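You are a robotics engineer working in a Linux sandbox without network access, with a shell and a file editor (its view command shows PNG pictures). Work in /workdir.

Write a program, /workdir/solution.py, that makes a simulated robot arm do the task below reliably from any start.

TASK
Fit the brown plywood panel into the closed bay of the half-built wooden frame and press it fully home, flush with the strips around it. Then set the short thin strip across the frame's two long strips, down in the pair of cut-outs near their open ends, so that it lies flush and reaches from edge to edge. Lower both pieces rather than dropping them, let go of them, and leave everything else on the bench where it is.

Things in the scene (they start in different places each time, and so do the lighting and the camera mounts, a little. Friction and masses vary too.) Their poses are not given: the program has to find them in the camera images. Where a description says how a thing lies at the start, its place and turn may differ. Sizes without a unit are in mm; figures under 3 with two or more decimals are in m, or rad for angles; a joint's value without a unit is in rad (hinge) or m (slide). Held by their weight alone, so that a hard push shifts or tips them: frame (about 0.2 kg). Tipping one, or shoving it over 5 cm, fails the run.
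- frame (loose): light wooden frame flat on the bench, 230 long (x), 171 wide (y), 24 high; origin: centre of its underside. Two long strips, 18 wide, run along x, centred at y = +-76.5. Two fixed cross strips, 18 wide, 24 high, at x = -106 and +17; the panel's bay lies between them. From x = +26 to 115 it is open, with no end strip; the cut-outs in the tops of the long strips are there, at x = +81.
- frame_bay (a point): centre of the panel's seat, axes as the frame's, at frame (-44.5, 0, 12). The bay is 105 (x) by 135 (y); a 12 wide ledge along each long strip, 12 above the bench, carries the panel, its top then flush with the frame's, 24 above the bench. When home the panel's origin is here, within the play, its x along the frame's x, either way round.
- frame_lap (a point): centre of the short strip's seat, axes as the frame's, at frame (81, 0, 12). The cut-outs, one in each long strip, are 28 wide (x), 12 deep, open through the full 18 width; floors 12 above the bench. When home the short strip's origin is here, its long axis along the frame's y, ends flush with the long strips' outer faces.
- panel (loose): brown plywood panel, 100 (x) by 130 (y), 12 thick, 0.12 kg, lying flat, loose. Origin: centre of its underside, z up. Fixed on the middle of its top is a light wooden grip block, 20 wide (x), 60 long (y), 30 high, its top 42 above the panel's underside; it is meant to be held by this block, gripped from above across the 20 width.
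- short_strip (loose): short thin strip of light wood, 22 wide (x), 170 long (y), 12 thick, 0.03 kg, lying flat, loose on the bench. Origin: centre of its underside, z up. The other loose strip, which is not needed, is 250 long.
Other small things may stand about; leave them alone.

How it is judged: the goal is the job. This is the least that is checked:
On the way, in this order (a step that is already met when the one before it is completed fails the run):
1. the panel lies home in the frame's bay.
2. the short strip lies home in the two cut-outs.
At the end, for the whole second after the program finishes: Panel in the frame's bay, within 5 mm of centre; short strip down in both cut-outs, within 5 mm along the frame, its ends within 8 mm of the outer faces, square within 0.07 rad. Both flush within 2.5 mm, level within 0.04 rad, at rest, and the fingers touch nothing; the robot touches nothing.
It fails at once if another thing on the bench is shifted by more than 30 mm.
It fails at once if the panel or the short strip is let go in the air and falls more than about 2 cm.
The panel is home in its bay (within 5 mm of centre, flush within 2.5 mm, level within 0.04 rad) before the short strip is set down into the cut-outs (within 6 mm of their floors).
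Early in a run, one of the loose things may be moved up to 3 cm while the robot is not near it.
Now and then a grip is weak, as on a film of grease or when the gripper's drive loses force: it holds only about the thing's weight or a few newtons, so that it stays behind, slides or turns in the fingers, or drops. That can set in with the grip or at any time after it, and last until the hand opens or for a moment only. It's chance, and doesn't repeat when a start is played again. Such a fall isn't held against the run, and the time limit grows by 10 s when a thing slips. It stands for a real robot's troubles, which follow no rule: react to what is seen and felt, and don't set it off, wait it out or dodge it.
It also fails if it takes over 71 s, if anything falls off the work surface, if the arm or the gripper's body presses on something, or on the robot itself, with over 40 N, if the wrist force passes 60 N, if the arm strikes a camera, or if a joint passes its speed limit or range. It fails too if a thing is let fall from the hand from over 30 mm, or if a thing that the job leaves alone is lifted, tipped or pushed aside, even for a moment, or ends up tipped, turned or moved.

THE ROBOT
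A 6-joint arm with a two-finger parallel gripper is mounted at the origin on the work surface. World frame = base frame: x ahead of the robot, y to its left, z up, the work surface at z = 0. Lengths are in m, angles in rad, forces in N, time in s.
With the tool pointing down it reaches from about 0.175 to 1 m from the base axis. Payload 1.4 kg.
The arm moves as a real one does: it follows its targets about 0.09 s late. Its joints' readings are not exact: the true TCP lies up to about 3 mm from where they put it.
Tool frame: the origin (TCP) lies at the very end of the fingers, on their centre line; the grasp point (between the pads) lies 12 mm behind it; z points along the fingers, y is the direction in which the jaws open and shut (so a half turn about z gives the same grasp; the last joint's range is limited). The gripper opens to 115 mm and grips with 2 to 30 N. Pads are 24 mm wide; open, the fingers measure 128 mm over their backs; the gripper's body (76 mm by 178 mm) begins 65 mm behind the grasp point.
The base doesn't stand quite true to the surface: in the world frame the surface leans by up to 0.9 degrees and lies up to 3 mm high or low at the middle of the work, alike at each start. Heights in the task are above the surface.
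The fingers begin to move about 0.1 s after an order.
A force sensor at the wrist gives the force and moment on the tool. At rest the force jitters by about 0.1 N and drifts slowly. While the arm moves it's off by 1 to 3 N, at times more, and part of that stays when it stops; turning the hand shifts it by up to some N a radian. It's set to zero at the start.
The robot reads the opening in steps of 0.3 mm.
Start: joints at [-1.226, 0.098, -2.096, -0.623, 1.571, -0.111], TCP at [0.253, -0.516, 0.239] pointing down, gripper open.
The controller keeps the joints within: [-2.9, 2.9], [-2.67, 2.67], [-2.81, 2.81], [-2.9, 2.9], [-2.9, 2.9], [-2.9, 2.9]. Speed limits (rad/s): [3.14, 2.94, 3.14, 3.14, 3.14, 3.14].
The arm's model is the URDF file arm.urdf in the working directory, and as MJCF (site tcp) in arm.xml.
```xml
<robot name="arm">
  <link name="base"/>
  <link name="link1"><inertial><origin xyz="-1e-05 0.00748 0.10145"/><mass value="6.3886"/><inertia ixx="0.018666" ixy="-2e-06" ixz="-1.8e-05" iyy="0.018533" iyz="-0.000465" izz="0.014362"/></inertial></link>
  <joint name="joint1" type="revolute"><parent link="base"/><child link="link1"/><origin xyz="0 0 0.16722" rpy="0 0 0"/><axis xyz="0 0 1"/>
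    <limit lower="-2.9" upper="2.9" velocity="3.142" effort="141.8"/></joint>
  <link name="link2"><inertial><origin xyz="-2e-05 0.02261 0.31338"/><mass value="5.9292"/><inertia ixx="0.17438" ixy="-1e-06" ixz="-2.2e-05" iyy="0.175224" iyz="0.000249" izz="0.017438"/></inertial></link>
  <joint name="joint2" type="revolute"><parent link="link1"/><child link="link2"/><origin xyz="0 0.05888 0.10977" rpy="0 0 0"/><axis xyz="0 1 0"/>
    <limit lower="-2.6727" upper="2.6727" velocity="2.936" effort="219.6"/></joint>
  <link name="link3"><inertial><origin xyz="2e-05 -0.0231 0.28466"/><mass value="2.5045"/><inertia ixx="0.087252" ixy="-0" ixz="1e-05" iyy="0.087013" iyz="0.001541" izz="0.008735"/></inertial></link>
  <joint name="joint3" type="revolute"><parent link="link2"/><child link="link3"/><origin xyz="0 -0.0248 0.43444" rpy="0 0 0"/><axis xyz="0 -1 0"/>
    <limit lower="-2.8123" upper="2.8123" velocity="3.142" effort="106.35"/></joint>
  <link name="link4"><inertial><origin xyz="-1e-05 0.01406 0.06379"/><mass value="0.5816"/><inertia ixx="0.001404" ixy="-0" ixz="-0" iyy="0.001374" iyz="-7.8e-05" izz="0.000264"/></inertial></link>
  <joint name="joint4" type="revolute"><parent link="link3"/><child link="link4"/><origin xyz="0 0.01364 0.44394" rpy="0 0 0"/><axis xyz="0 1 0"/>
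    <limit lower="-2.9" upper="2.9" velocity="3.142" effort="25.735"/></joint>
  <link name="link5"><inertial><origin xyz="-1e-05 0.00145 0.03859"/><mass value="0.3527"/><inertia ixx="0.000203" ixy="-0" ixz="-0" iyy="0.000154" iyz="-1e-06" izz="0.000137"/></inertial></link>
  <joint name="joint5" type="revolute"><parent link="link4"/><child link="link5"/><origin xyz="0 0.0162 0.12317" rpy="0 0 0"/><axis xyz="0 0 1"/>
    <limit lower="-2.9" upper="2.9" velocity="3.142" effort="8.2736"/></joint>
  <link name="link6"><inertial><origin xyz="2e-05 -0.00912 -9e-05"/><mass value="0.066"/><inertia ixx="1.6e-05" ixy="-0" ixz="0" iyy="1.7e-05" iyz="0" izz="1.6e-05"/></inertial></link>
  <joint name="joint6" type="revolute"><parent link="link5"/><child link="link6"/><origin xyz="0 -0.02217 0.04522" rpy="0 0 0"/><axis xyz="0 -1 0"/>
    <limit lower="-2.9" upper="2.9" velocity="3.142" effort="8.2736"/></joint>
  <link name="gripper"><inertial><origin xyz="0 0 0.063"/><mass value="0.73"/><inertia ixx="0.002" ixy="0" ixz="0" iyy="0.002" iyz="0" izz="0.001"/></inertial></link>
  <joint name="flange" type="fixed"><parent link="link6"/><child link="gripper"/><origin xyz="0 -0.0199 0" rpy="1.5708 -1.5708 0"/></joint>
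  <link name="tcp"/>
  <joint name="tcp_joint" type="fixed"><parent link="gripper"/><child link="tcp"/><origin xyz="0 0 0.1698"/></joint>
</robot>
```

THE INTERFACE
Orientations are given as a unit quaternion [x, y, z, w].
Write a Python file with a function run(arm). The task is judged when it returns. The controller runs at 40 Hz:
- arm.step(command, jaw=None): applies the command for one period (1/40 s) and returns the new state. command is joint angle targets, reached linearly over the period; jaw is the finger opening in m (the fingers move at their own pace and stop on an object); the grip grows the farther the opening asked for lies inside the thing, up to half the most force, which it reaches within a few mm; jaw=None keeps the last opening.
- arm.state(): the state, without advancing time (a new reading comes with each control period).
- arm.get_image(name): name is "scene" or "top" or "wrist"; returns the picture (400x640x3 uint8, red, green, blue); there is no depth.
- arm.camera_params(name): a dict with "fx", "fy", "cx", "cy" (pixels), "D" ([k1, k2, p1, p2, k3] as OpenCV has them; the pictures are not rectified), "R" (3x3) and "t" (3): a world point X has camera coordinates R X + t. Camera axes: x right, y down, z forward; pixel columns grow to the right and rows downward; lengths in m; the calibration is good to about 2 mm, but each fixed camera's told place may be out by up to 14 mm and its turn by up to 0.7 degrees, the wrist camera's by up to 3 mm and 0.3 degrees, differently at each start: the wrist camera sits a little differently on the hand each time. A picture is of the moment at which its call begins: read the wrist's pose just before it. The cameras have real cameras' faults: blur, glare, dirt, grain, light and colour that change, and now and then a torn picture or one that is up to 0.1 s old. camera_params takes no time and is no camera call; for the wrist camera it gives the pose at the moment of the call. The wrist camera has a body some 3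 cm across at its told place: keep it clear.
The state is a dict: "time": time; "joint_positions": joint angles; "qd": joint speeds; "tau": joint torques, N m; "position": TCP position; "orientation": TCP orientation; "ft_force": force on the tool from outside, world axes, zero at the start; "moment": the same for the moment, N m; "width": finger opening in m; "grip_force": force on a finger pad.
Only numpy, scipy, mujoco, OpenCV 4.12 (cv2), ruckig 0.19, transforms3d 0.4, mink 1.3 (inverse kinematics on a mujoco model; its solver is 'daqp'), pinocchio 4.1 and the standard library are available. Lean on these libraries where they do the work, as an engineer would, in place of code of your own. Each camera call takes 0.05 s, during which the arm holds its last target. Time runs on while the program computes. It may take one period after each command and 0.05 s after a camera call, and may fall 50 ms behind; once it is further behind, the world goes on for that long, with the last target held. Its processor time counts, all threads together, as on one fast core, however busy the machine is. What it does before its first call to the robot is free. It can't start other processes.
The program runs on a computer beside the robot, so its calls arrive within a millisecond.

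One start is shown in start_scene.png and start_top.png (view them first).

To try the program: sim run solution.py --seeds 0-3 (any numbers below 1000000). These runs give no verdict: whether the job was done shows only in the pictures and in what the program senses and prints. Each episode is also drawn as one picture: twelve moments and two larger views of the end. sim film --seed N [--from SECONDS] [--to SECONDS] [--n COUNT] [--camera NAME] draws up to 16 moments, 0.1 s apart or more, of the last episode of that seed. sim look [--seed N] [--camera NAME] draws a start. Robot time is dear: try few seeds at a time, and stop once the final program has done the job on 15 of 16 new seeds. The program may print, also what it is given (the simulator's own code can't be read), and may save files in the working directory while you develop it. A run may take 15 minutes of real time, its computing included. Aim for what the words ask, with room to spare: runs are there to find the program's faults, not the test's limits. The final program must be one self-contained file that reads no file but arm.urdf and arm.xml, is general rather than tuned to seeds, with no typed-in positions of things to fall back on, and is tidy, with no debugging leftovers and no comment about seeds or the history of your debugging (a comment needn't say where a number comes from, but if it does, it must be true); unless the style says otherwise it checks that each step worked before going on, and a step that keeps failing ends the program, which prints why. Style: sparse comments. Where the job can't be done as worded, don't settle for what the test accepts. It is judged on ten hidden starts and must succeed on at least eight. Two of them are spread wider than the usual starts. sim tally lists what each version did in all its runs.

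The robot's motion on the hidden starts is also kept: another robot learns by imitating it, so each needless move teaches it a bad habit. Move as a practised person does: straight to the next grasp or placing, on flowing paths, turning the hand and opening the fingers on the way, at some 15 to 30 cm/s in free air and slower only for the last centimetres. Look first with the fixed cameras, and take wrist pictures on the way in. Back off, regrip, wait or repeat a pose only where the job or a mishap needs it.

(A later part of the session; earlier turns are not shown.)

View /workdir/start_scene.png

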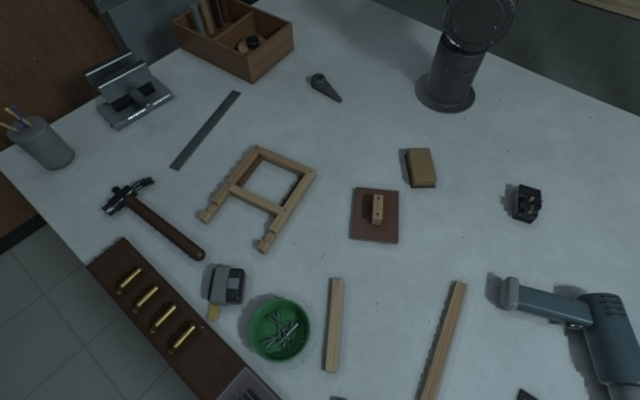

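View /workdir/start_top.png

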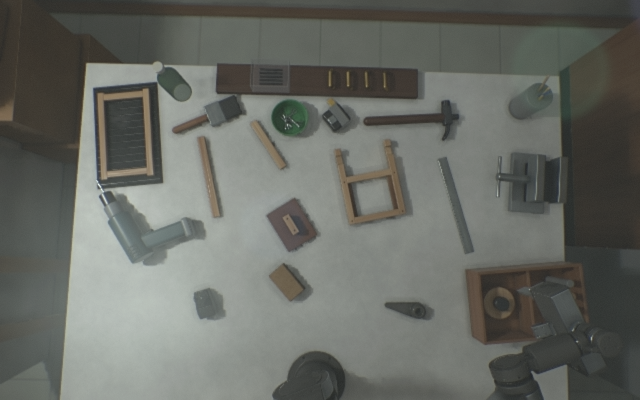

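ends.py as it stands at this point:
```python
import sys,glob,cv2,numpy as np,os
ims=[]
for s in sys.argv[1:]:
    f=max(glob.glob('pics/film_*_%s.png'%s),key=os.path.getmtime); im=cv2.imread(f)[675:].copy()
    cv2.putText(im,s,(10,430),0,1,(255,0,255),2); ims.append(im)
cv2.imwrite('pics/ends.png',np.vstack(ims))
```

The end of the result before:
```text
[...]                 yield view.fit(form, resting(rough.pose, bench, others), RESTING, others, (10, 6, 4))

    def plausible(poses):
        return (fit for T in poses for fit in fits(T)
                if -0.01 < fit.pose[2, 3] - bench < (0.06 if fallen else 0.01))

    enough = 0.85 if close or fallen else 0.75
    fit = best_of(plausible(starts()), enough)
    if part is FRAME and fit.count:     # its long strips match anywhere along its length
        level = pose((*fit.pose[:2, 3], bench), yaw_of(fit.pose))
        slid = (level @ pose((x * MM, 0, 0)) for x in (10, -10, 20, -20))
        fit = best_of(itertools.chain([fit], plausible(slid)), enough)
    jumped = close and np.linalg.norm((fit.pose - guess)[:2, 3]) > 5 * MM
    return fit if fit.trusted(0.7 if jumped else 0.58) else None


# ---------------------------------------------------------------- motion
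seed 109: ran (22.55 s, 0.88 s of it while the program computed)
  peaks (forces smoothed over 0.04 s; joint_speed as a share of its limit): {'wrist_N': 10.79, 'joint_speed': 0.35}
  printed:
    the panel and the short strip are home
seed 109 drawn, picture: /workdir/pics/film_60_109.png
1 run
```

```bash
cd /workdir && md5sum solution.py && sim run solution.py --seeds 201-204 && python ends.py 201 202 203 204
```

View /workdir/pics/ends.png

```text
a5e5489f2583986ea47f94d41bd76bec  solution.py
seed 201: ran (19.97 s, 0.45 s of it while the program computed)
  peaks (forces smoothed over 0.04 s; joint_speed as a share of its limit): {'wrist_N': 9.31, 'joint_speed': 0.5}
  printed:
    the panel and the short strip are home
seed 202: ran (21.19 s, 0.62 s of it while the program computed)
  peaks (forces smoothed over 0.04 s; joint_speed as a share of its limit): {'wrist_N': 12.29, 'joint_speed': 0.52}
  printed:
    the panel and the short strip are home
seed 203: ran (21.54 s, 0.67 s of it while the program computed)
  peaks (forces smoothed over 0.04 s; joint_speed as a share of its limit): {'wrist_N': 9.79, 'joint_speed': 0.19}
  printed:
    the panel and the short strip are home
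seed 204: ran (20.25 s, 0.5 s of it while the program computed)
  peaks (forces smoothed over 0.04 s; joint_speed as a share of its limit): {'wrist_N': 11.14, 'joint_speed': 0.33}
  printed:
    the panel and the short strip are home
seed 201 drawn, picture: /workdir/pics/film_64_201.png
seed 202 drawn, picture: /workdir/pics/film_64_202.png
seed 203 drawn, picture: /workdir/pics/film_64_203.png
seed 204 drawn, picture: /workdir/pics/film_64_204.png
4 run
```

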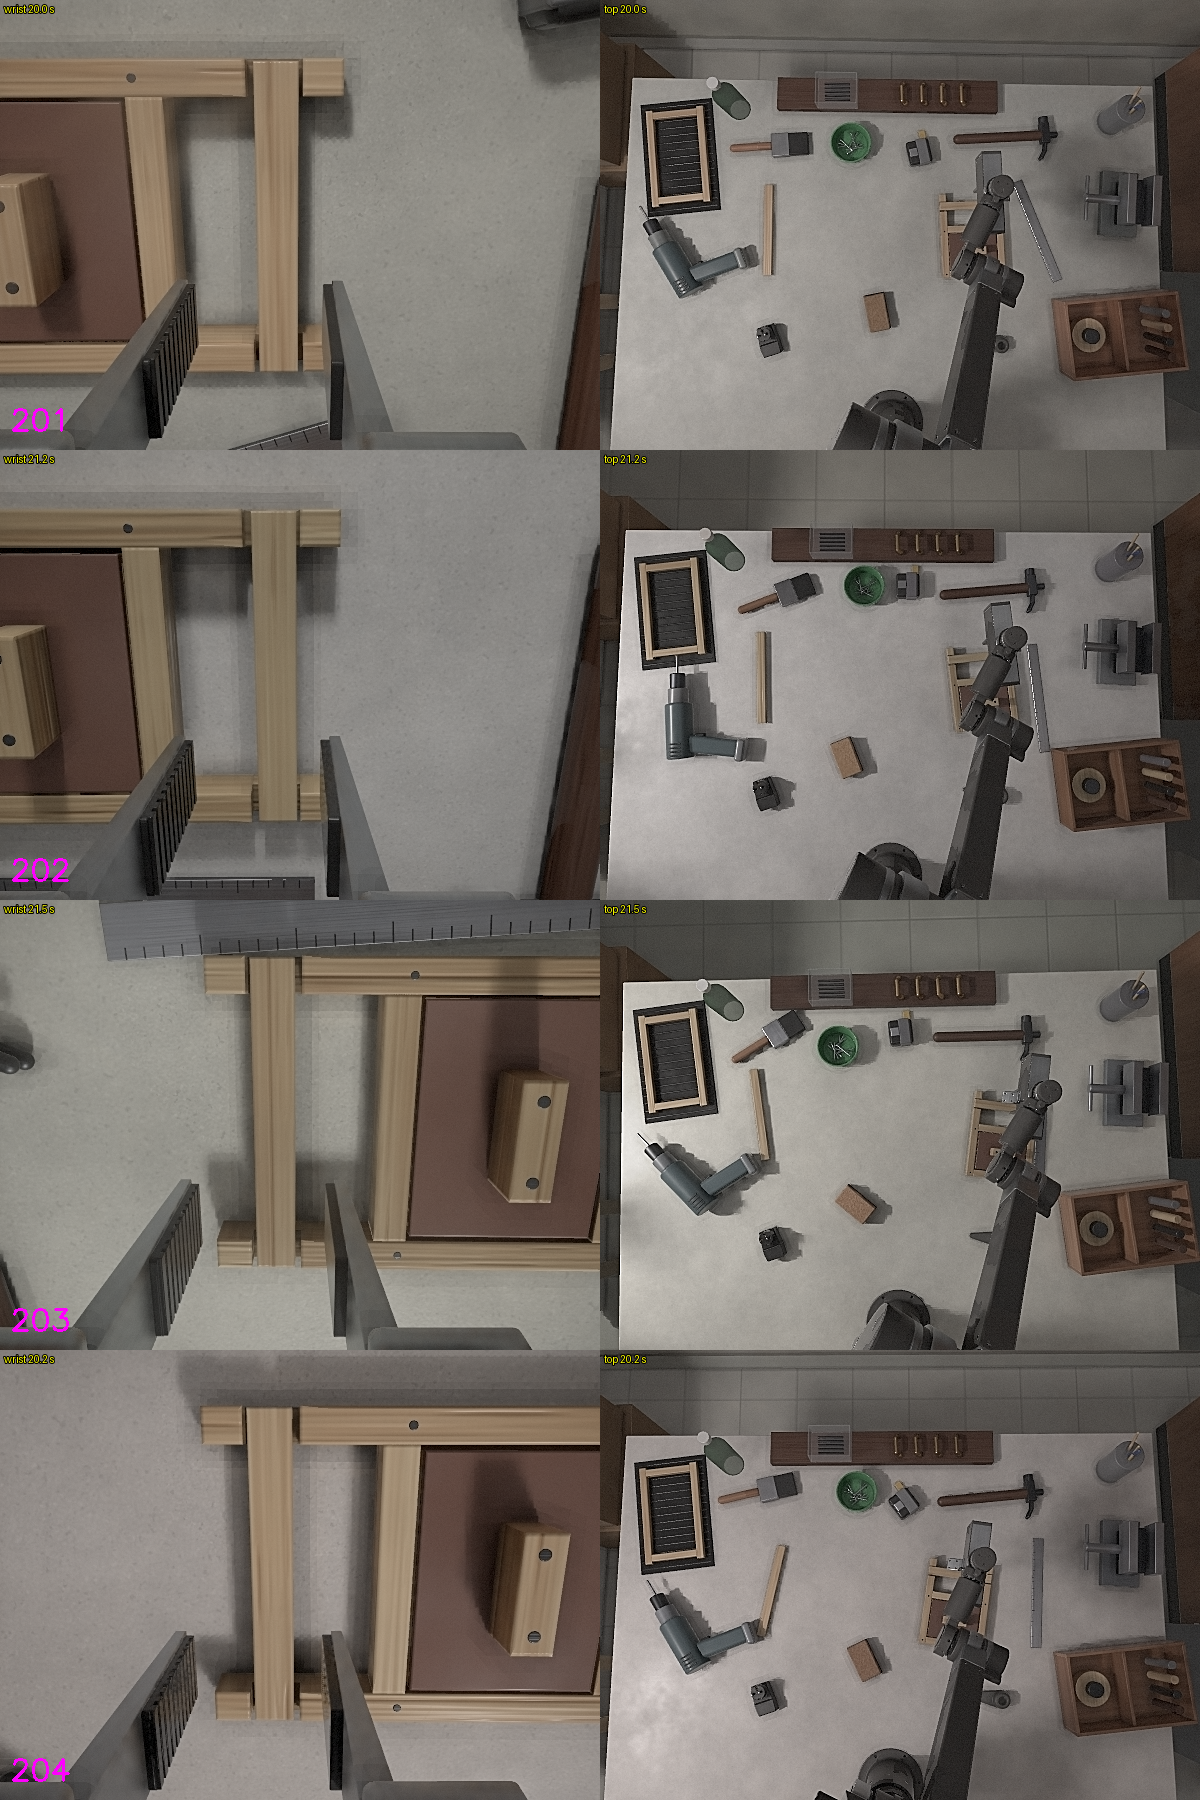

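```bash
cd /workdir && sim run solution.py --seeds 205-208 && python ends.py 205 206 207 208
```

View /workdir/pics/ends.png

```text
seed 205: ran (18.42 s, 0.37 s of it while the program computed)
  peaks (forces smoothed over 0.04 s; joint_speed as a share of its limit): {'wrist_N': 9.06, 'joint_speed': 0.65}
  printed:
    the panel and the short strip are home
seed 206: ran (20.18 s, 0.51 s of it while the program computed)
  peaks (forces smoothed over 0.04 s; joint_speed as a share of its limit): {'wrist_N': 7.4, 'joint_speed': 0.2}
  printed:
    the panel and the short strip are home
seed 207: ran (20.51 s, 0.46 s of it while the program computed)
  peaks (forces smoothed over 0.04 s; joint_speed as a share of its limit): {'wrist_N': 16.49, 'joint_speed': 0.22}
  printed:
    the panel and the short strip are home
seed 208: ran (19.4 s, 0.9 s of it while the program computed)
  peaks (forces smoothed over 0.04 s; joint_speed as a share of its limit): {'wrist_N': 11.57, 'joint_speed': 0.25}
  printed:
    the panel and the short strip are home
seed 205 drawn, picture: /workdir/pics/film_68_205.png
seed 206 drawn, picture: /workdir/pics/film_68_206.png
seed 207 drawn, picture: /workdir/pics/film_68_207.png
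seed 208 drawn, picture: /workdir/pics/film_68_208.png
4 run
```

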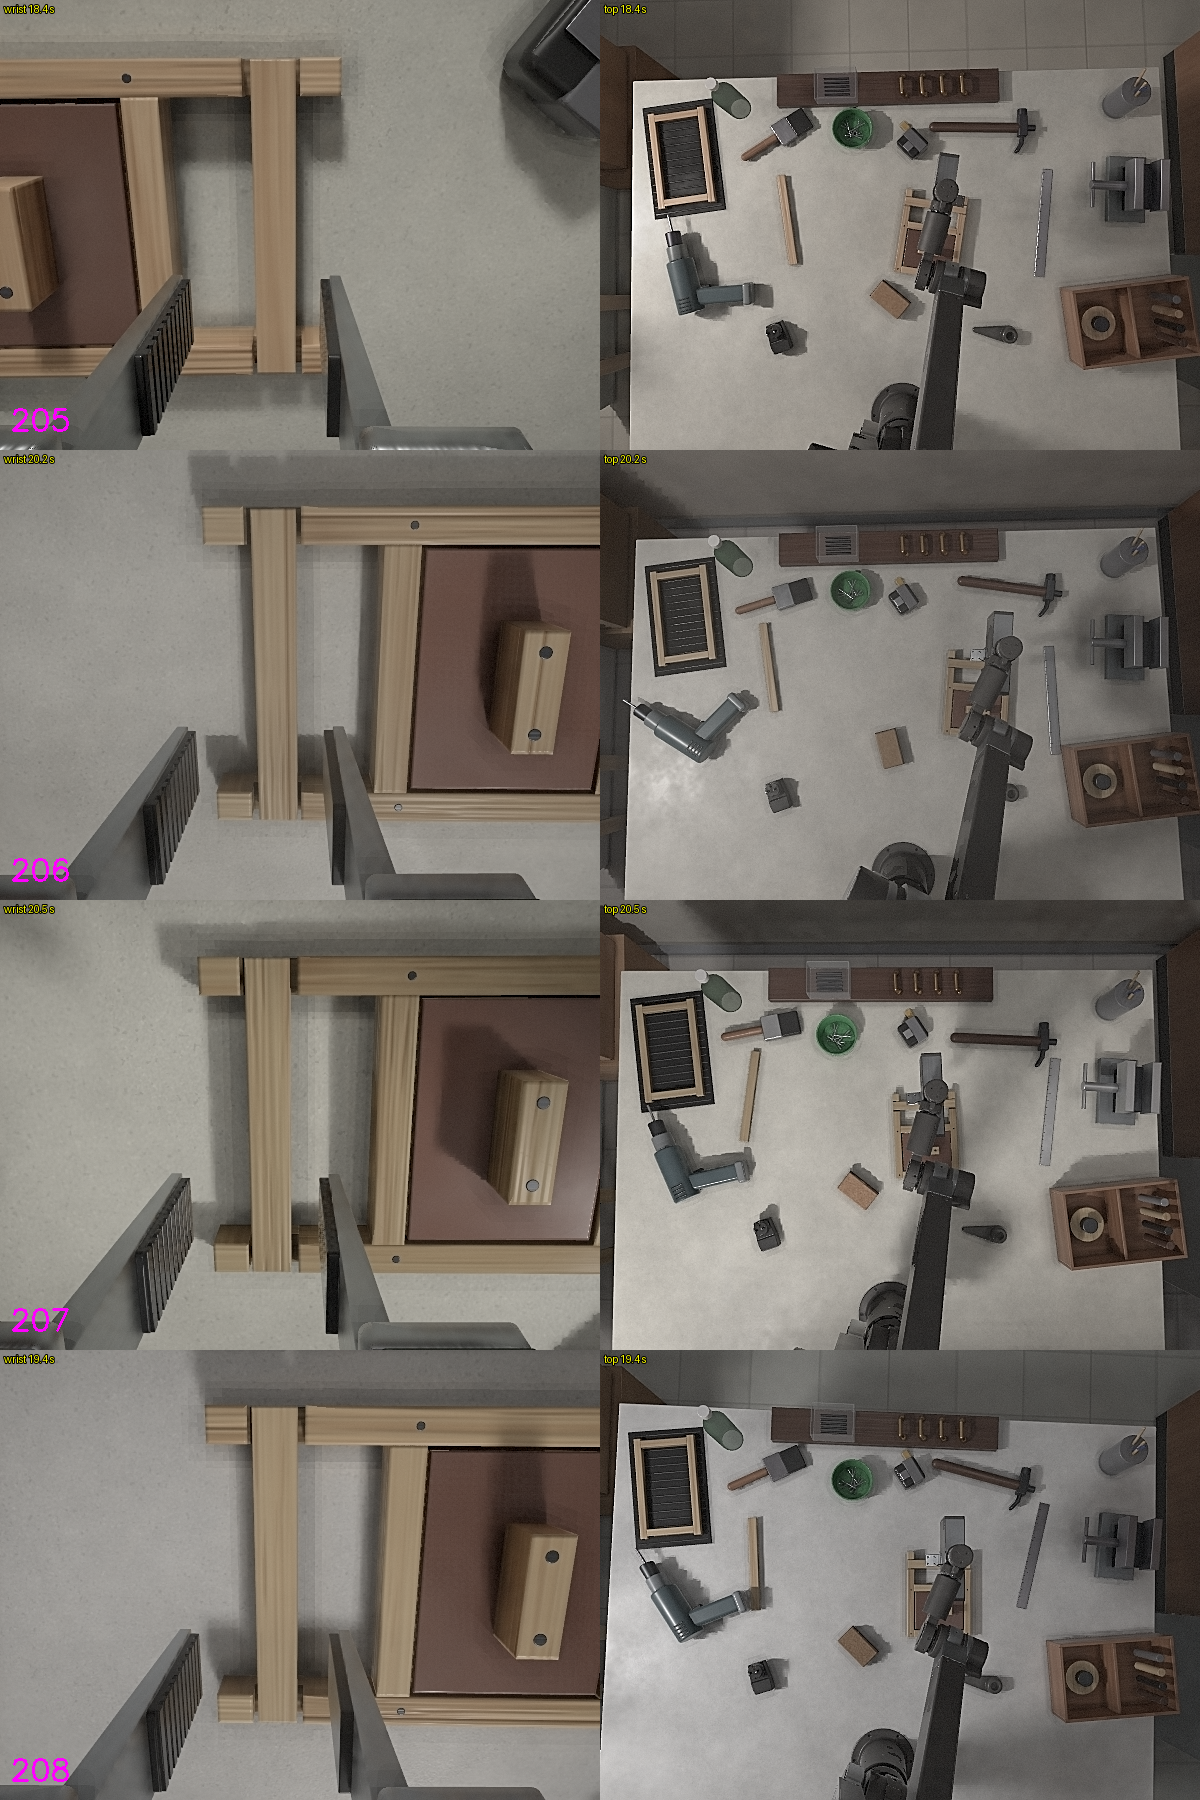

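```bash
cd /workdir && sim run solution.py --seeds 209-212 && python ends.py 209 210 211 212
```

View /workdir/pics/ends.png

```text
seed 209: ran (21.41 s, 0.43 s of it while the program computed)
  peaks (forces smoothed over 0.04 s; joint_speed as a share of its limit): {'wrist_N': 15.57, 'joint_speed': 0.28}
  printed:
    the panel and the short strip are home
seed 210: ran (19.86 s, 0.53 s of it while the program computed)
  peaks (forces smoothed over 0.04 s; joint_speed as a share of its limit): {'wrist_N': 9.27, 'joint_speed': 0.52}
  printed:
    the panel and the short strip are home
seed 211: ran (20.45 s, 0.45 s of it while the program computed)
  peaks (forces smoothed over 0.04 s; joint_speed as a share of its limit): {'wrist_N': 11.52, 'joint_speed': 0.23}
  printed:
    the panel and the short strip are home
seed 212: ran (20.5 s, 0.42 s of it while the program computed)
  peaks (forces smoothed over 0.04 s; joint_speed as a share of its limit): {'wrist_N': 8.15, 'joint_speed': 0.39}
  printed:
    the panel and the short strip are home
seed 209 drawn, picture: /workdir/pics/film_72_209.png
seed 210 drawn, picture: /workdir/pics/film_72_210.png
seed 211 drawn, picture: /workdir/pics/film_72_211.png
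seed 212 drawn, picture: /workdir/pics/film_72_212.png
4 run
```

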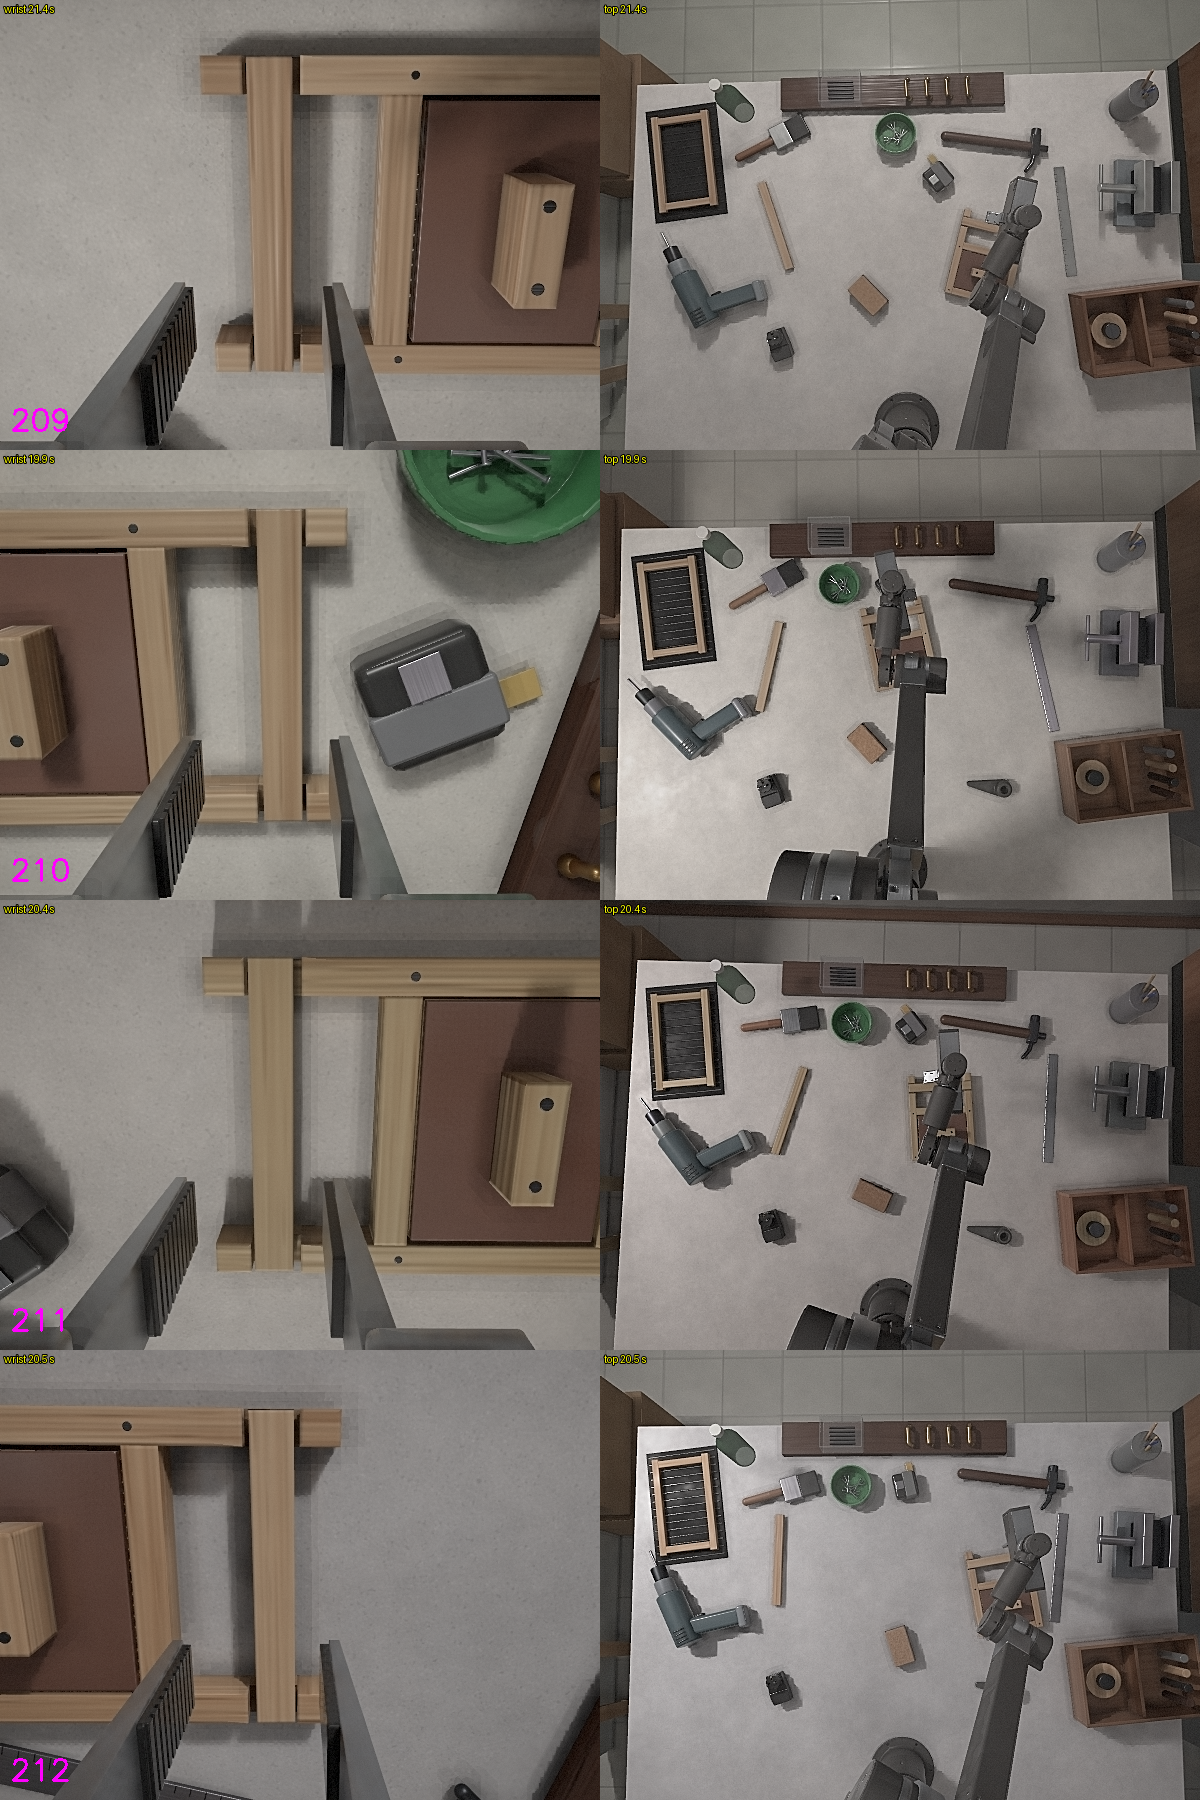

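```bash
cd /workdir && sim run solution.py --seeds 213-216 && python ends.py 213 214 215 216; md5sum solution.py; sim tally | tail -10
```

View /workdir/pics/ends.png

```text
seed 213: ran (20.03 s, 0.48 s of it while the program computed)
  peaks (forces smoothed over 0.04 s; joint_speed as a share of its limit): {'wrist_N': 10.3, 'joint_speed': 0.53}
  printed:
    the panel and the short strip are home
seed 214: ran (28.22 s, 0.97 s of it while the program computed)
  peaks (forces smoothed over 0.04 s; joint_speed as a share of its limit): {'wrist_N': 19.79, 'joint_speed': 0.39}
  printed:
    short strip: the fingers came down on something
    the short strip is not home
    the panel and the short strip are home
seed 215: ran (20.17 s, 0.42 s of it while the program computed)
  peaks (forces smoothed over 0.04 s; joint_speed as a share of its limit): {'wrist_N': 11.25, 'joint_speed': 0.36}
  printed:
    the panel and the short strip are home
seed 216: ran (23.92 s, 0.42 s of it while the program computed)
  peaks (forces smoothed over 0.04 s; joint_speed as a share of its limit): {'wrist_N': 8.01, 'joint_speed': 0.44}
  printed:
    panel: it slipped out of the fingers
    the panel is not home
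    the panel and the short strip are home
seed 213 drawn, picture: /workdir/pics/film_76_213.png
seed 214 drawn, picture: /workdir/pics/film_76_214.png
seed 215 drawn, picture: /workdir/pics/film_76_215.png
seed 216 drawn, picture: /workdir/pics/film_76_216.png
4 run
a5e5489f2583986ea47f94d41bd76bec  solution.py
version 10, dev.py: 2 runs, on seeds 10,15; peak wrist force 10 N, highest fall 39 mm, largest shift of a thing to be left alone 0 mm
version 11, dev.py: 2 runs, on seeds 16-17; peak wrist force 11 N, highest fall 40 mm, largest shift of a thing to be left alone 0 mm
version 12, dev.py: 2 runs, on seeds 16-17; peak wrist force 18 N, highest fall 30 mm, largest shift of a thing to be left alone 0 mm
version 13, dev.py: 1 runs, on seeds 15; peak wrist force 19 N, highest fall 32 mm, largest shift of a thing to be left alone 0 mm
version 14, dev.py: 2 runs, on seeds 16-17; peak wrist force 9 N, highest fall 39 mm, largest shift of a thing to be left alone 0 mm
version 15, dev.py: 1 runs, on seeds 15; peak wrist force 13 N, highest fall 37 mm, largest shift of a thing to be left alone 0 mm
version 16, dev.py: 1 runs, on seeds 16; peak wrist force 8 N, highest fall 30 mm, largest shift of a thing to be left alone 0 mm
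version 17, solution.py: 12 runs, on seeds 101-112; peak wrist force 12 N, highest fall 2 mm, largest shift of a thing to be left alone 0 mm
version 18, dev.py: 1 runs, on seeds 109; peak wrist force 11 N, highest fall 0 mm, largest shift of a thing to be left alone 0 mm
version 19, solution.py as it stands: 17 runs, on seeds 109,201-216; peak wrist force 20 N, highest fall 0 mm, largest shift of a thing to be left alone 0 mm
```

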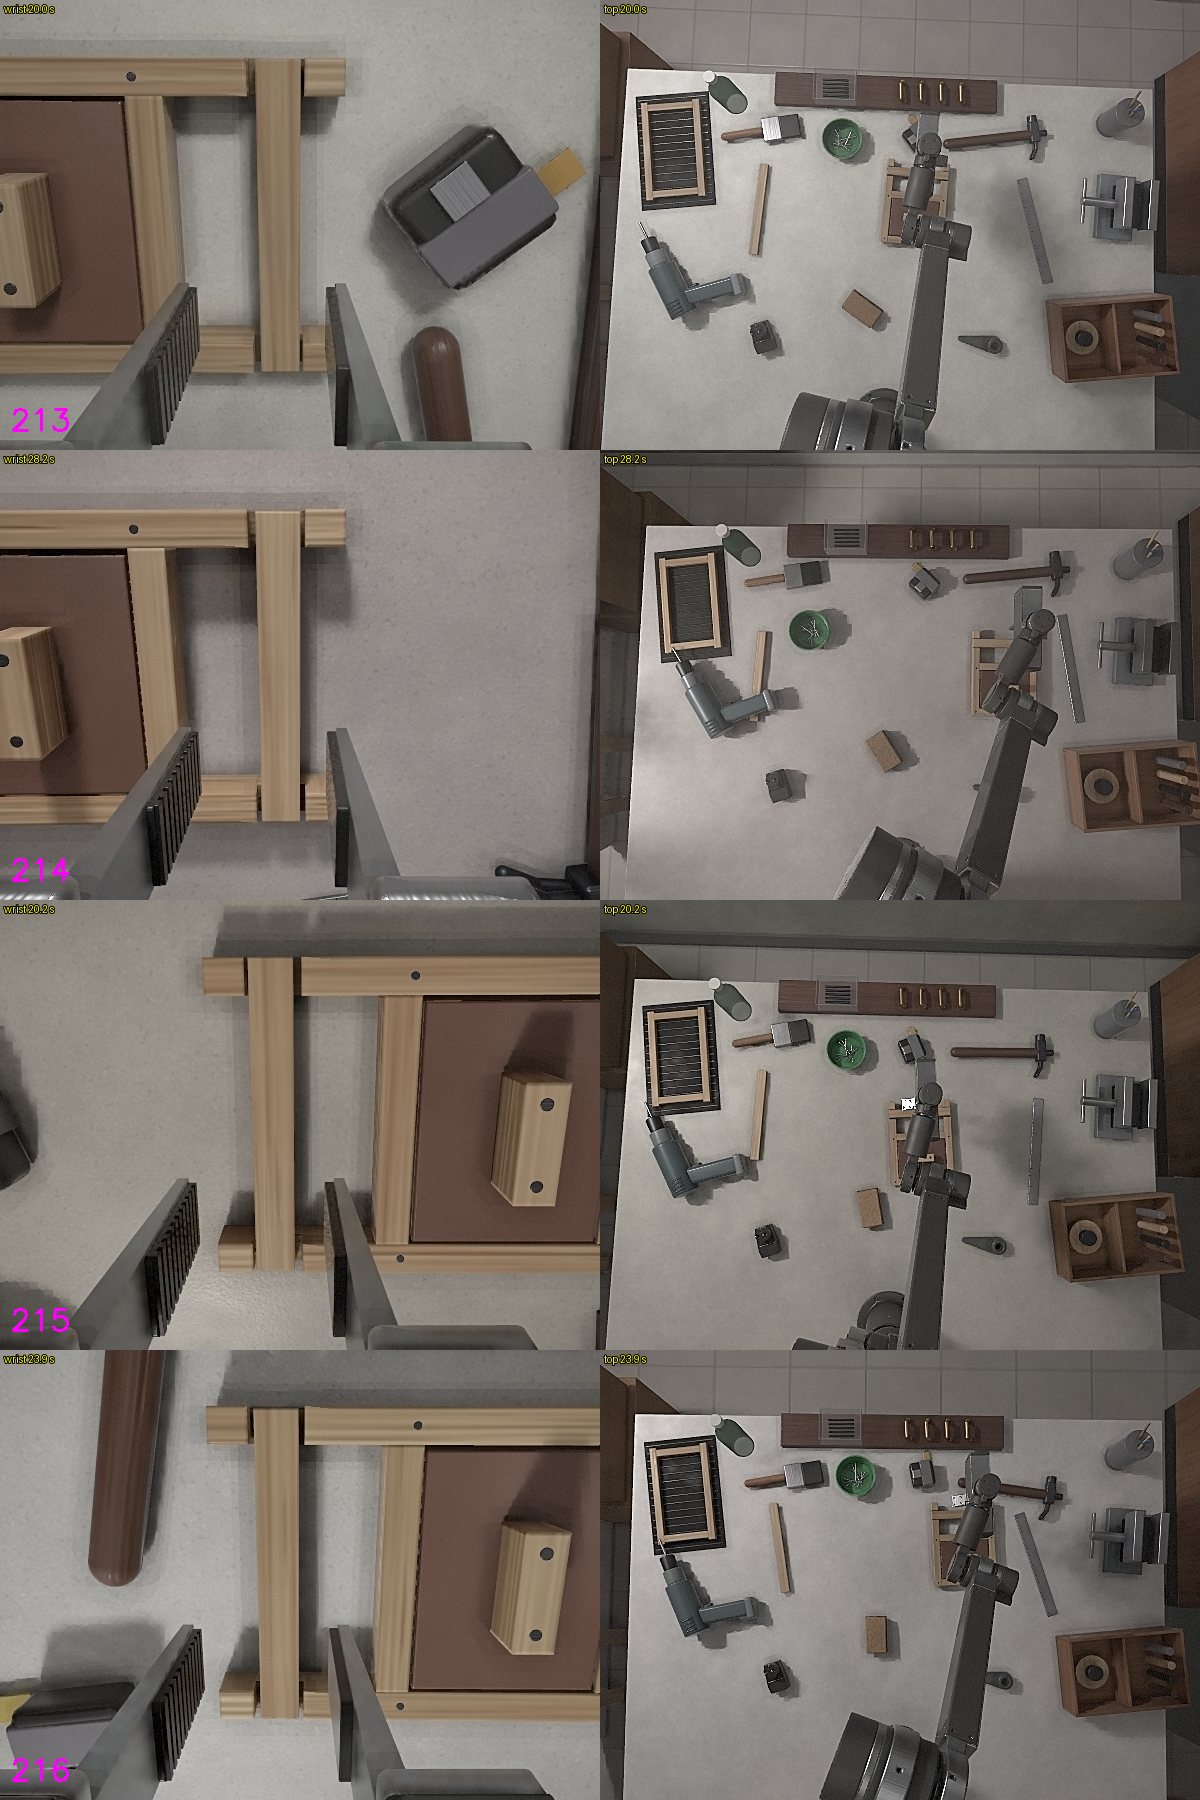

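```bash
cd /workdir && sim film --seed 214 --from 12 --to 21 --n 16 --camera wrist
```

View /workdir/pics/film_76_214.png

```text
picture: /workdir/pics/part_5_214.png
```

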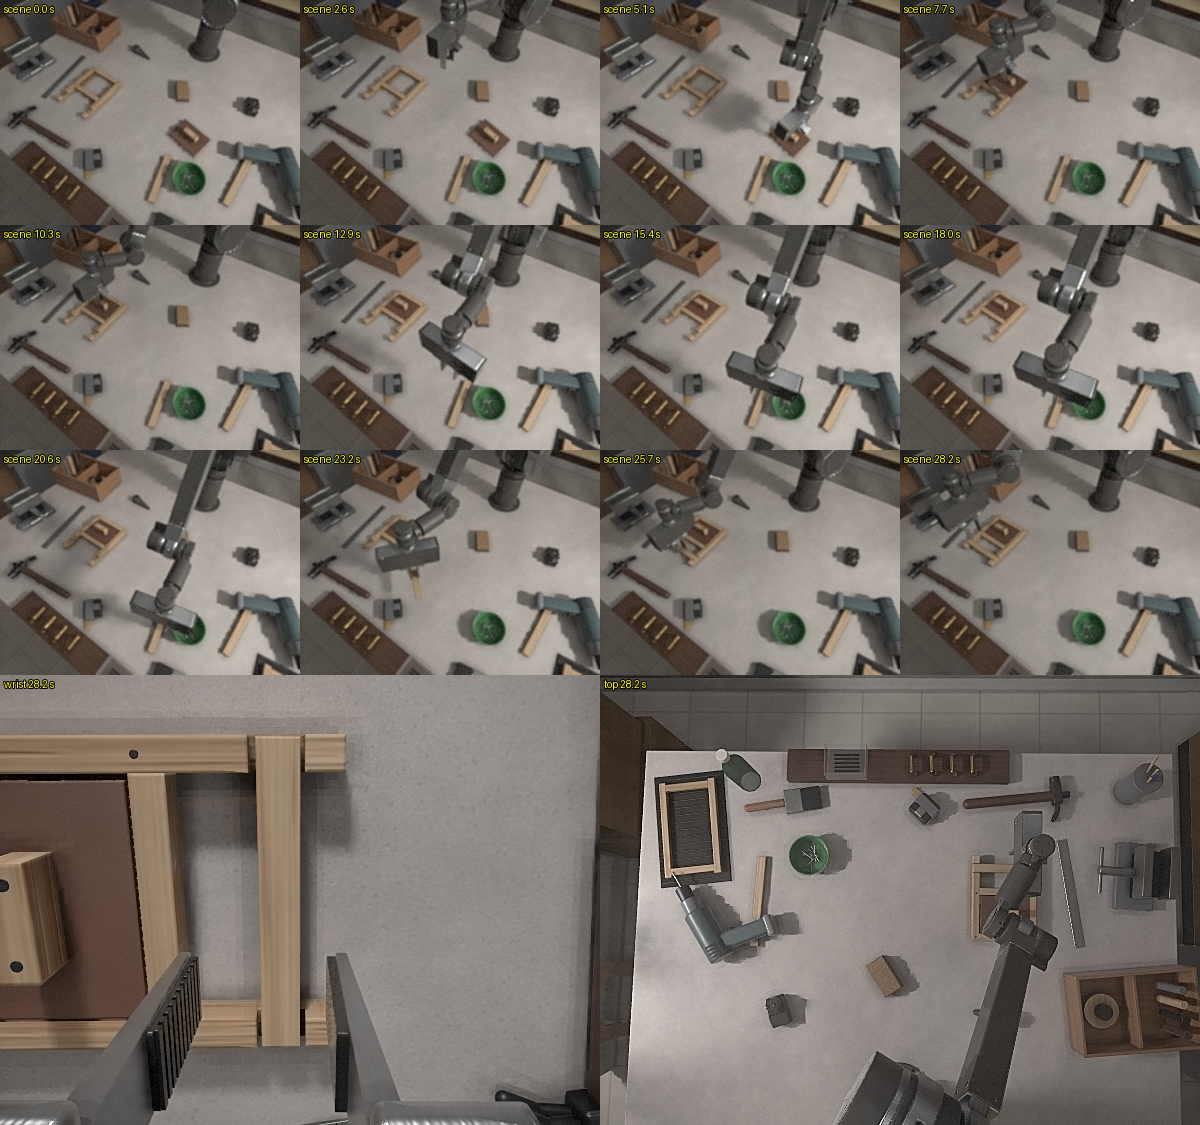

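View /workdir/pics/part_5_214.png

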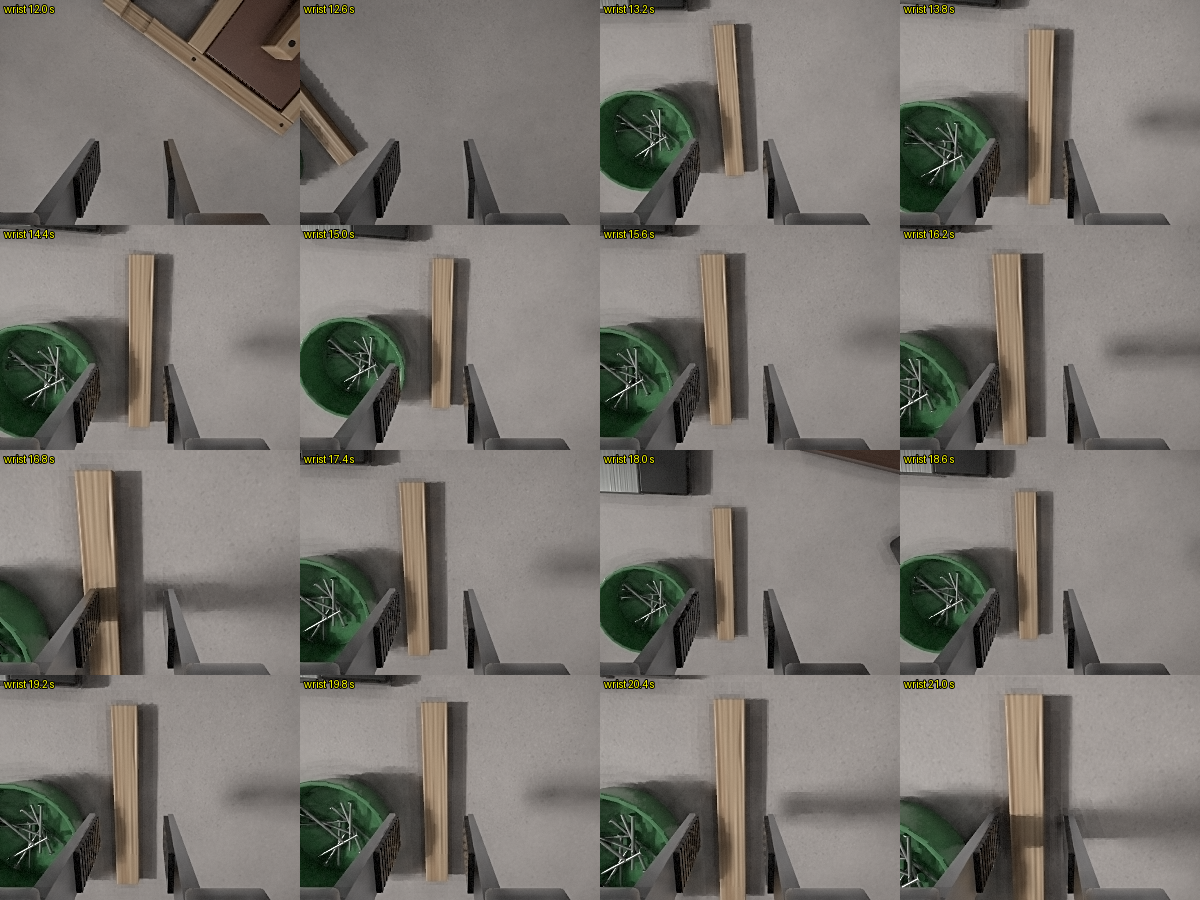

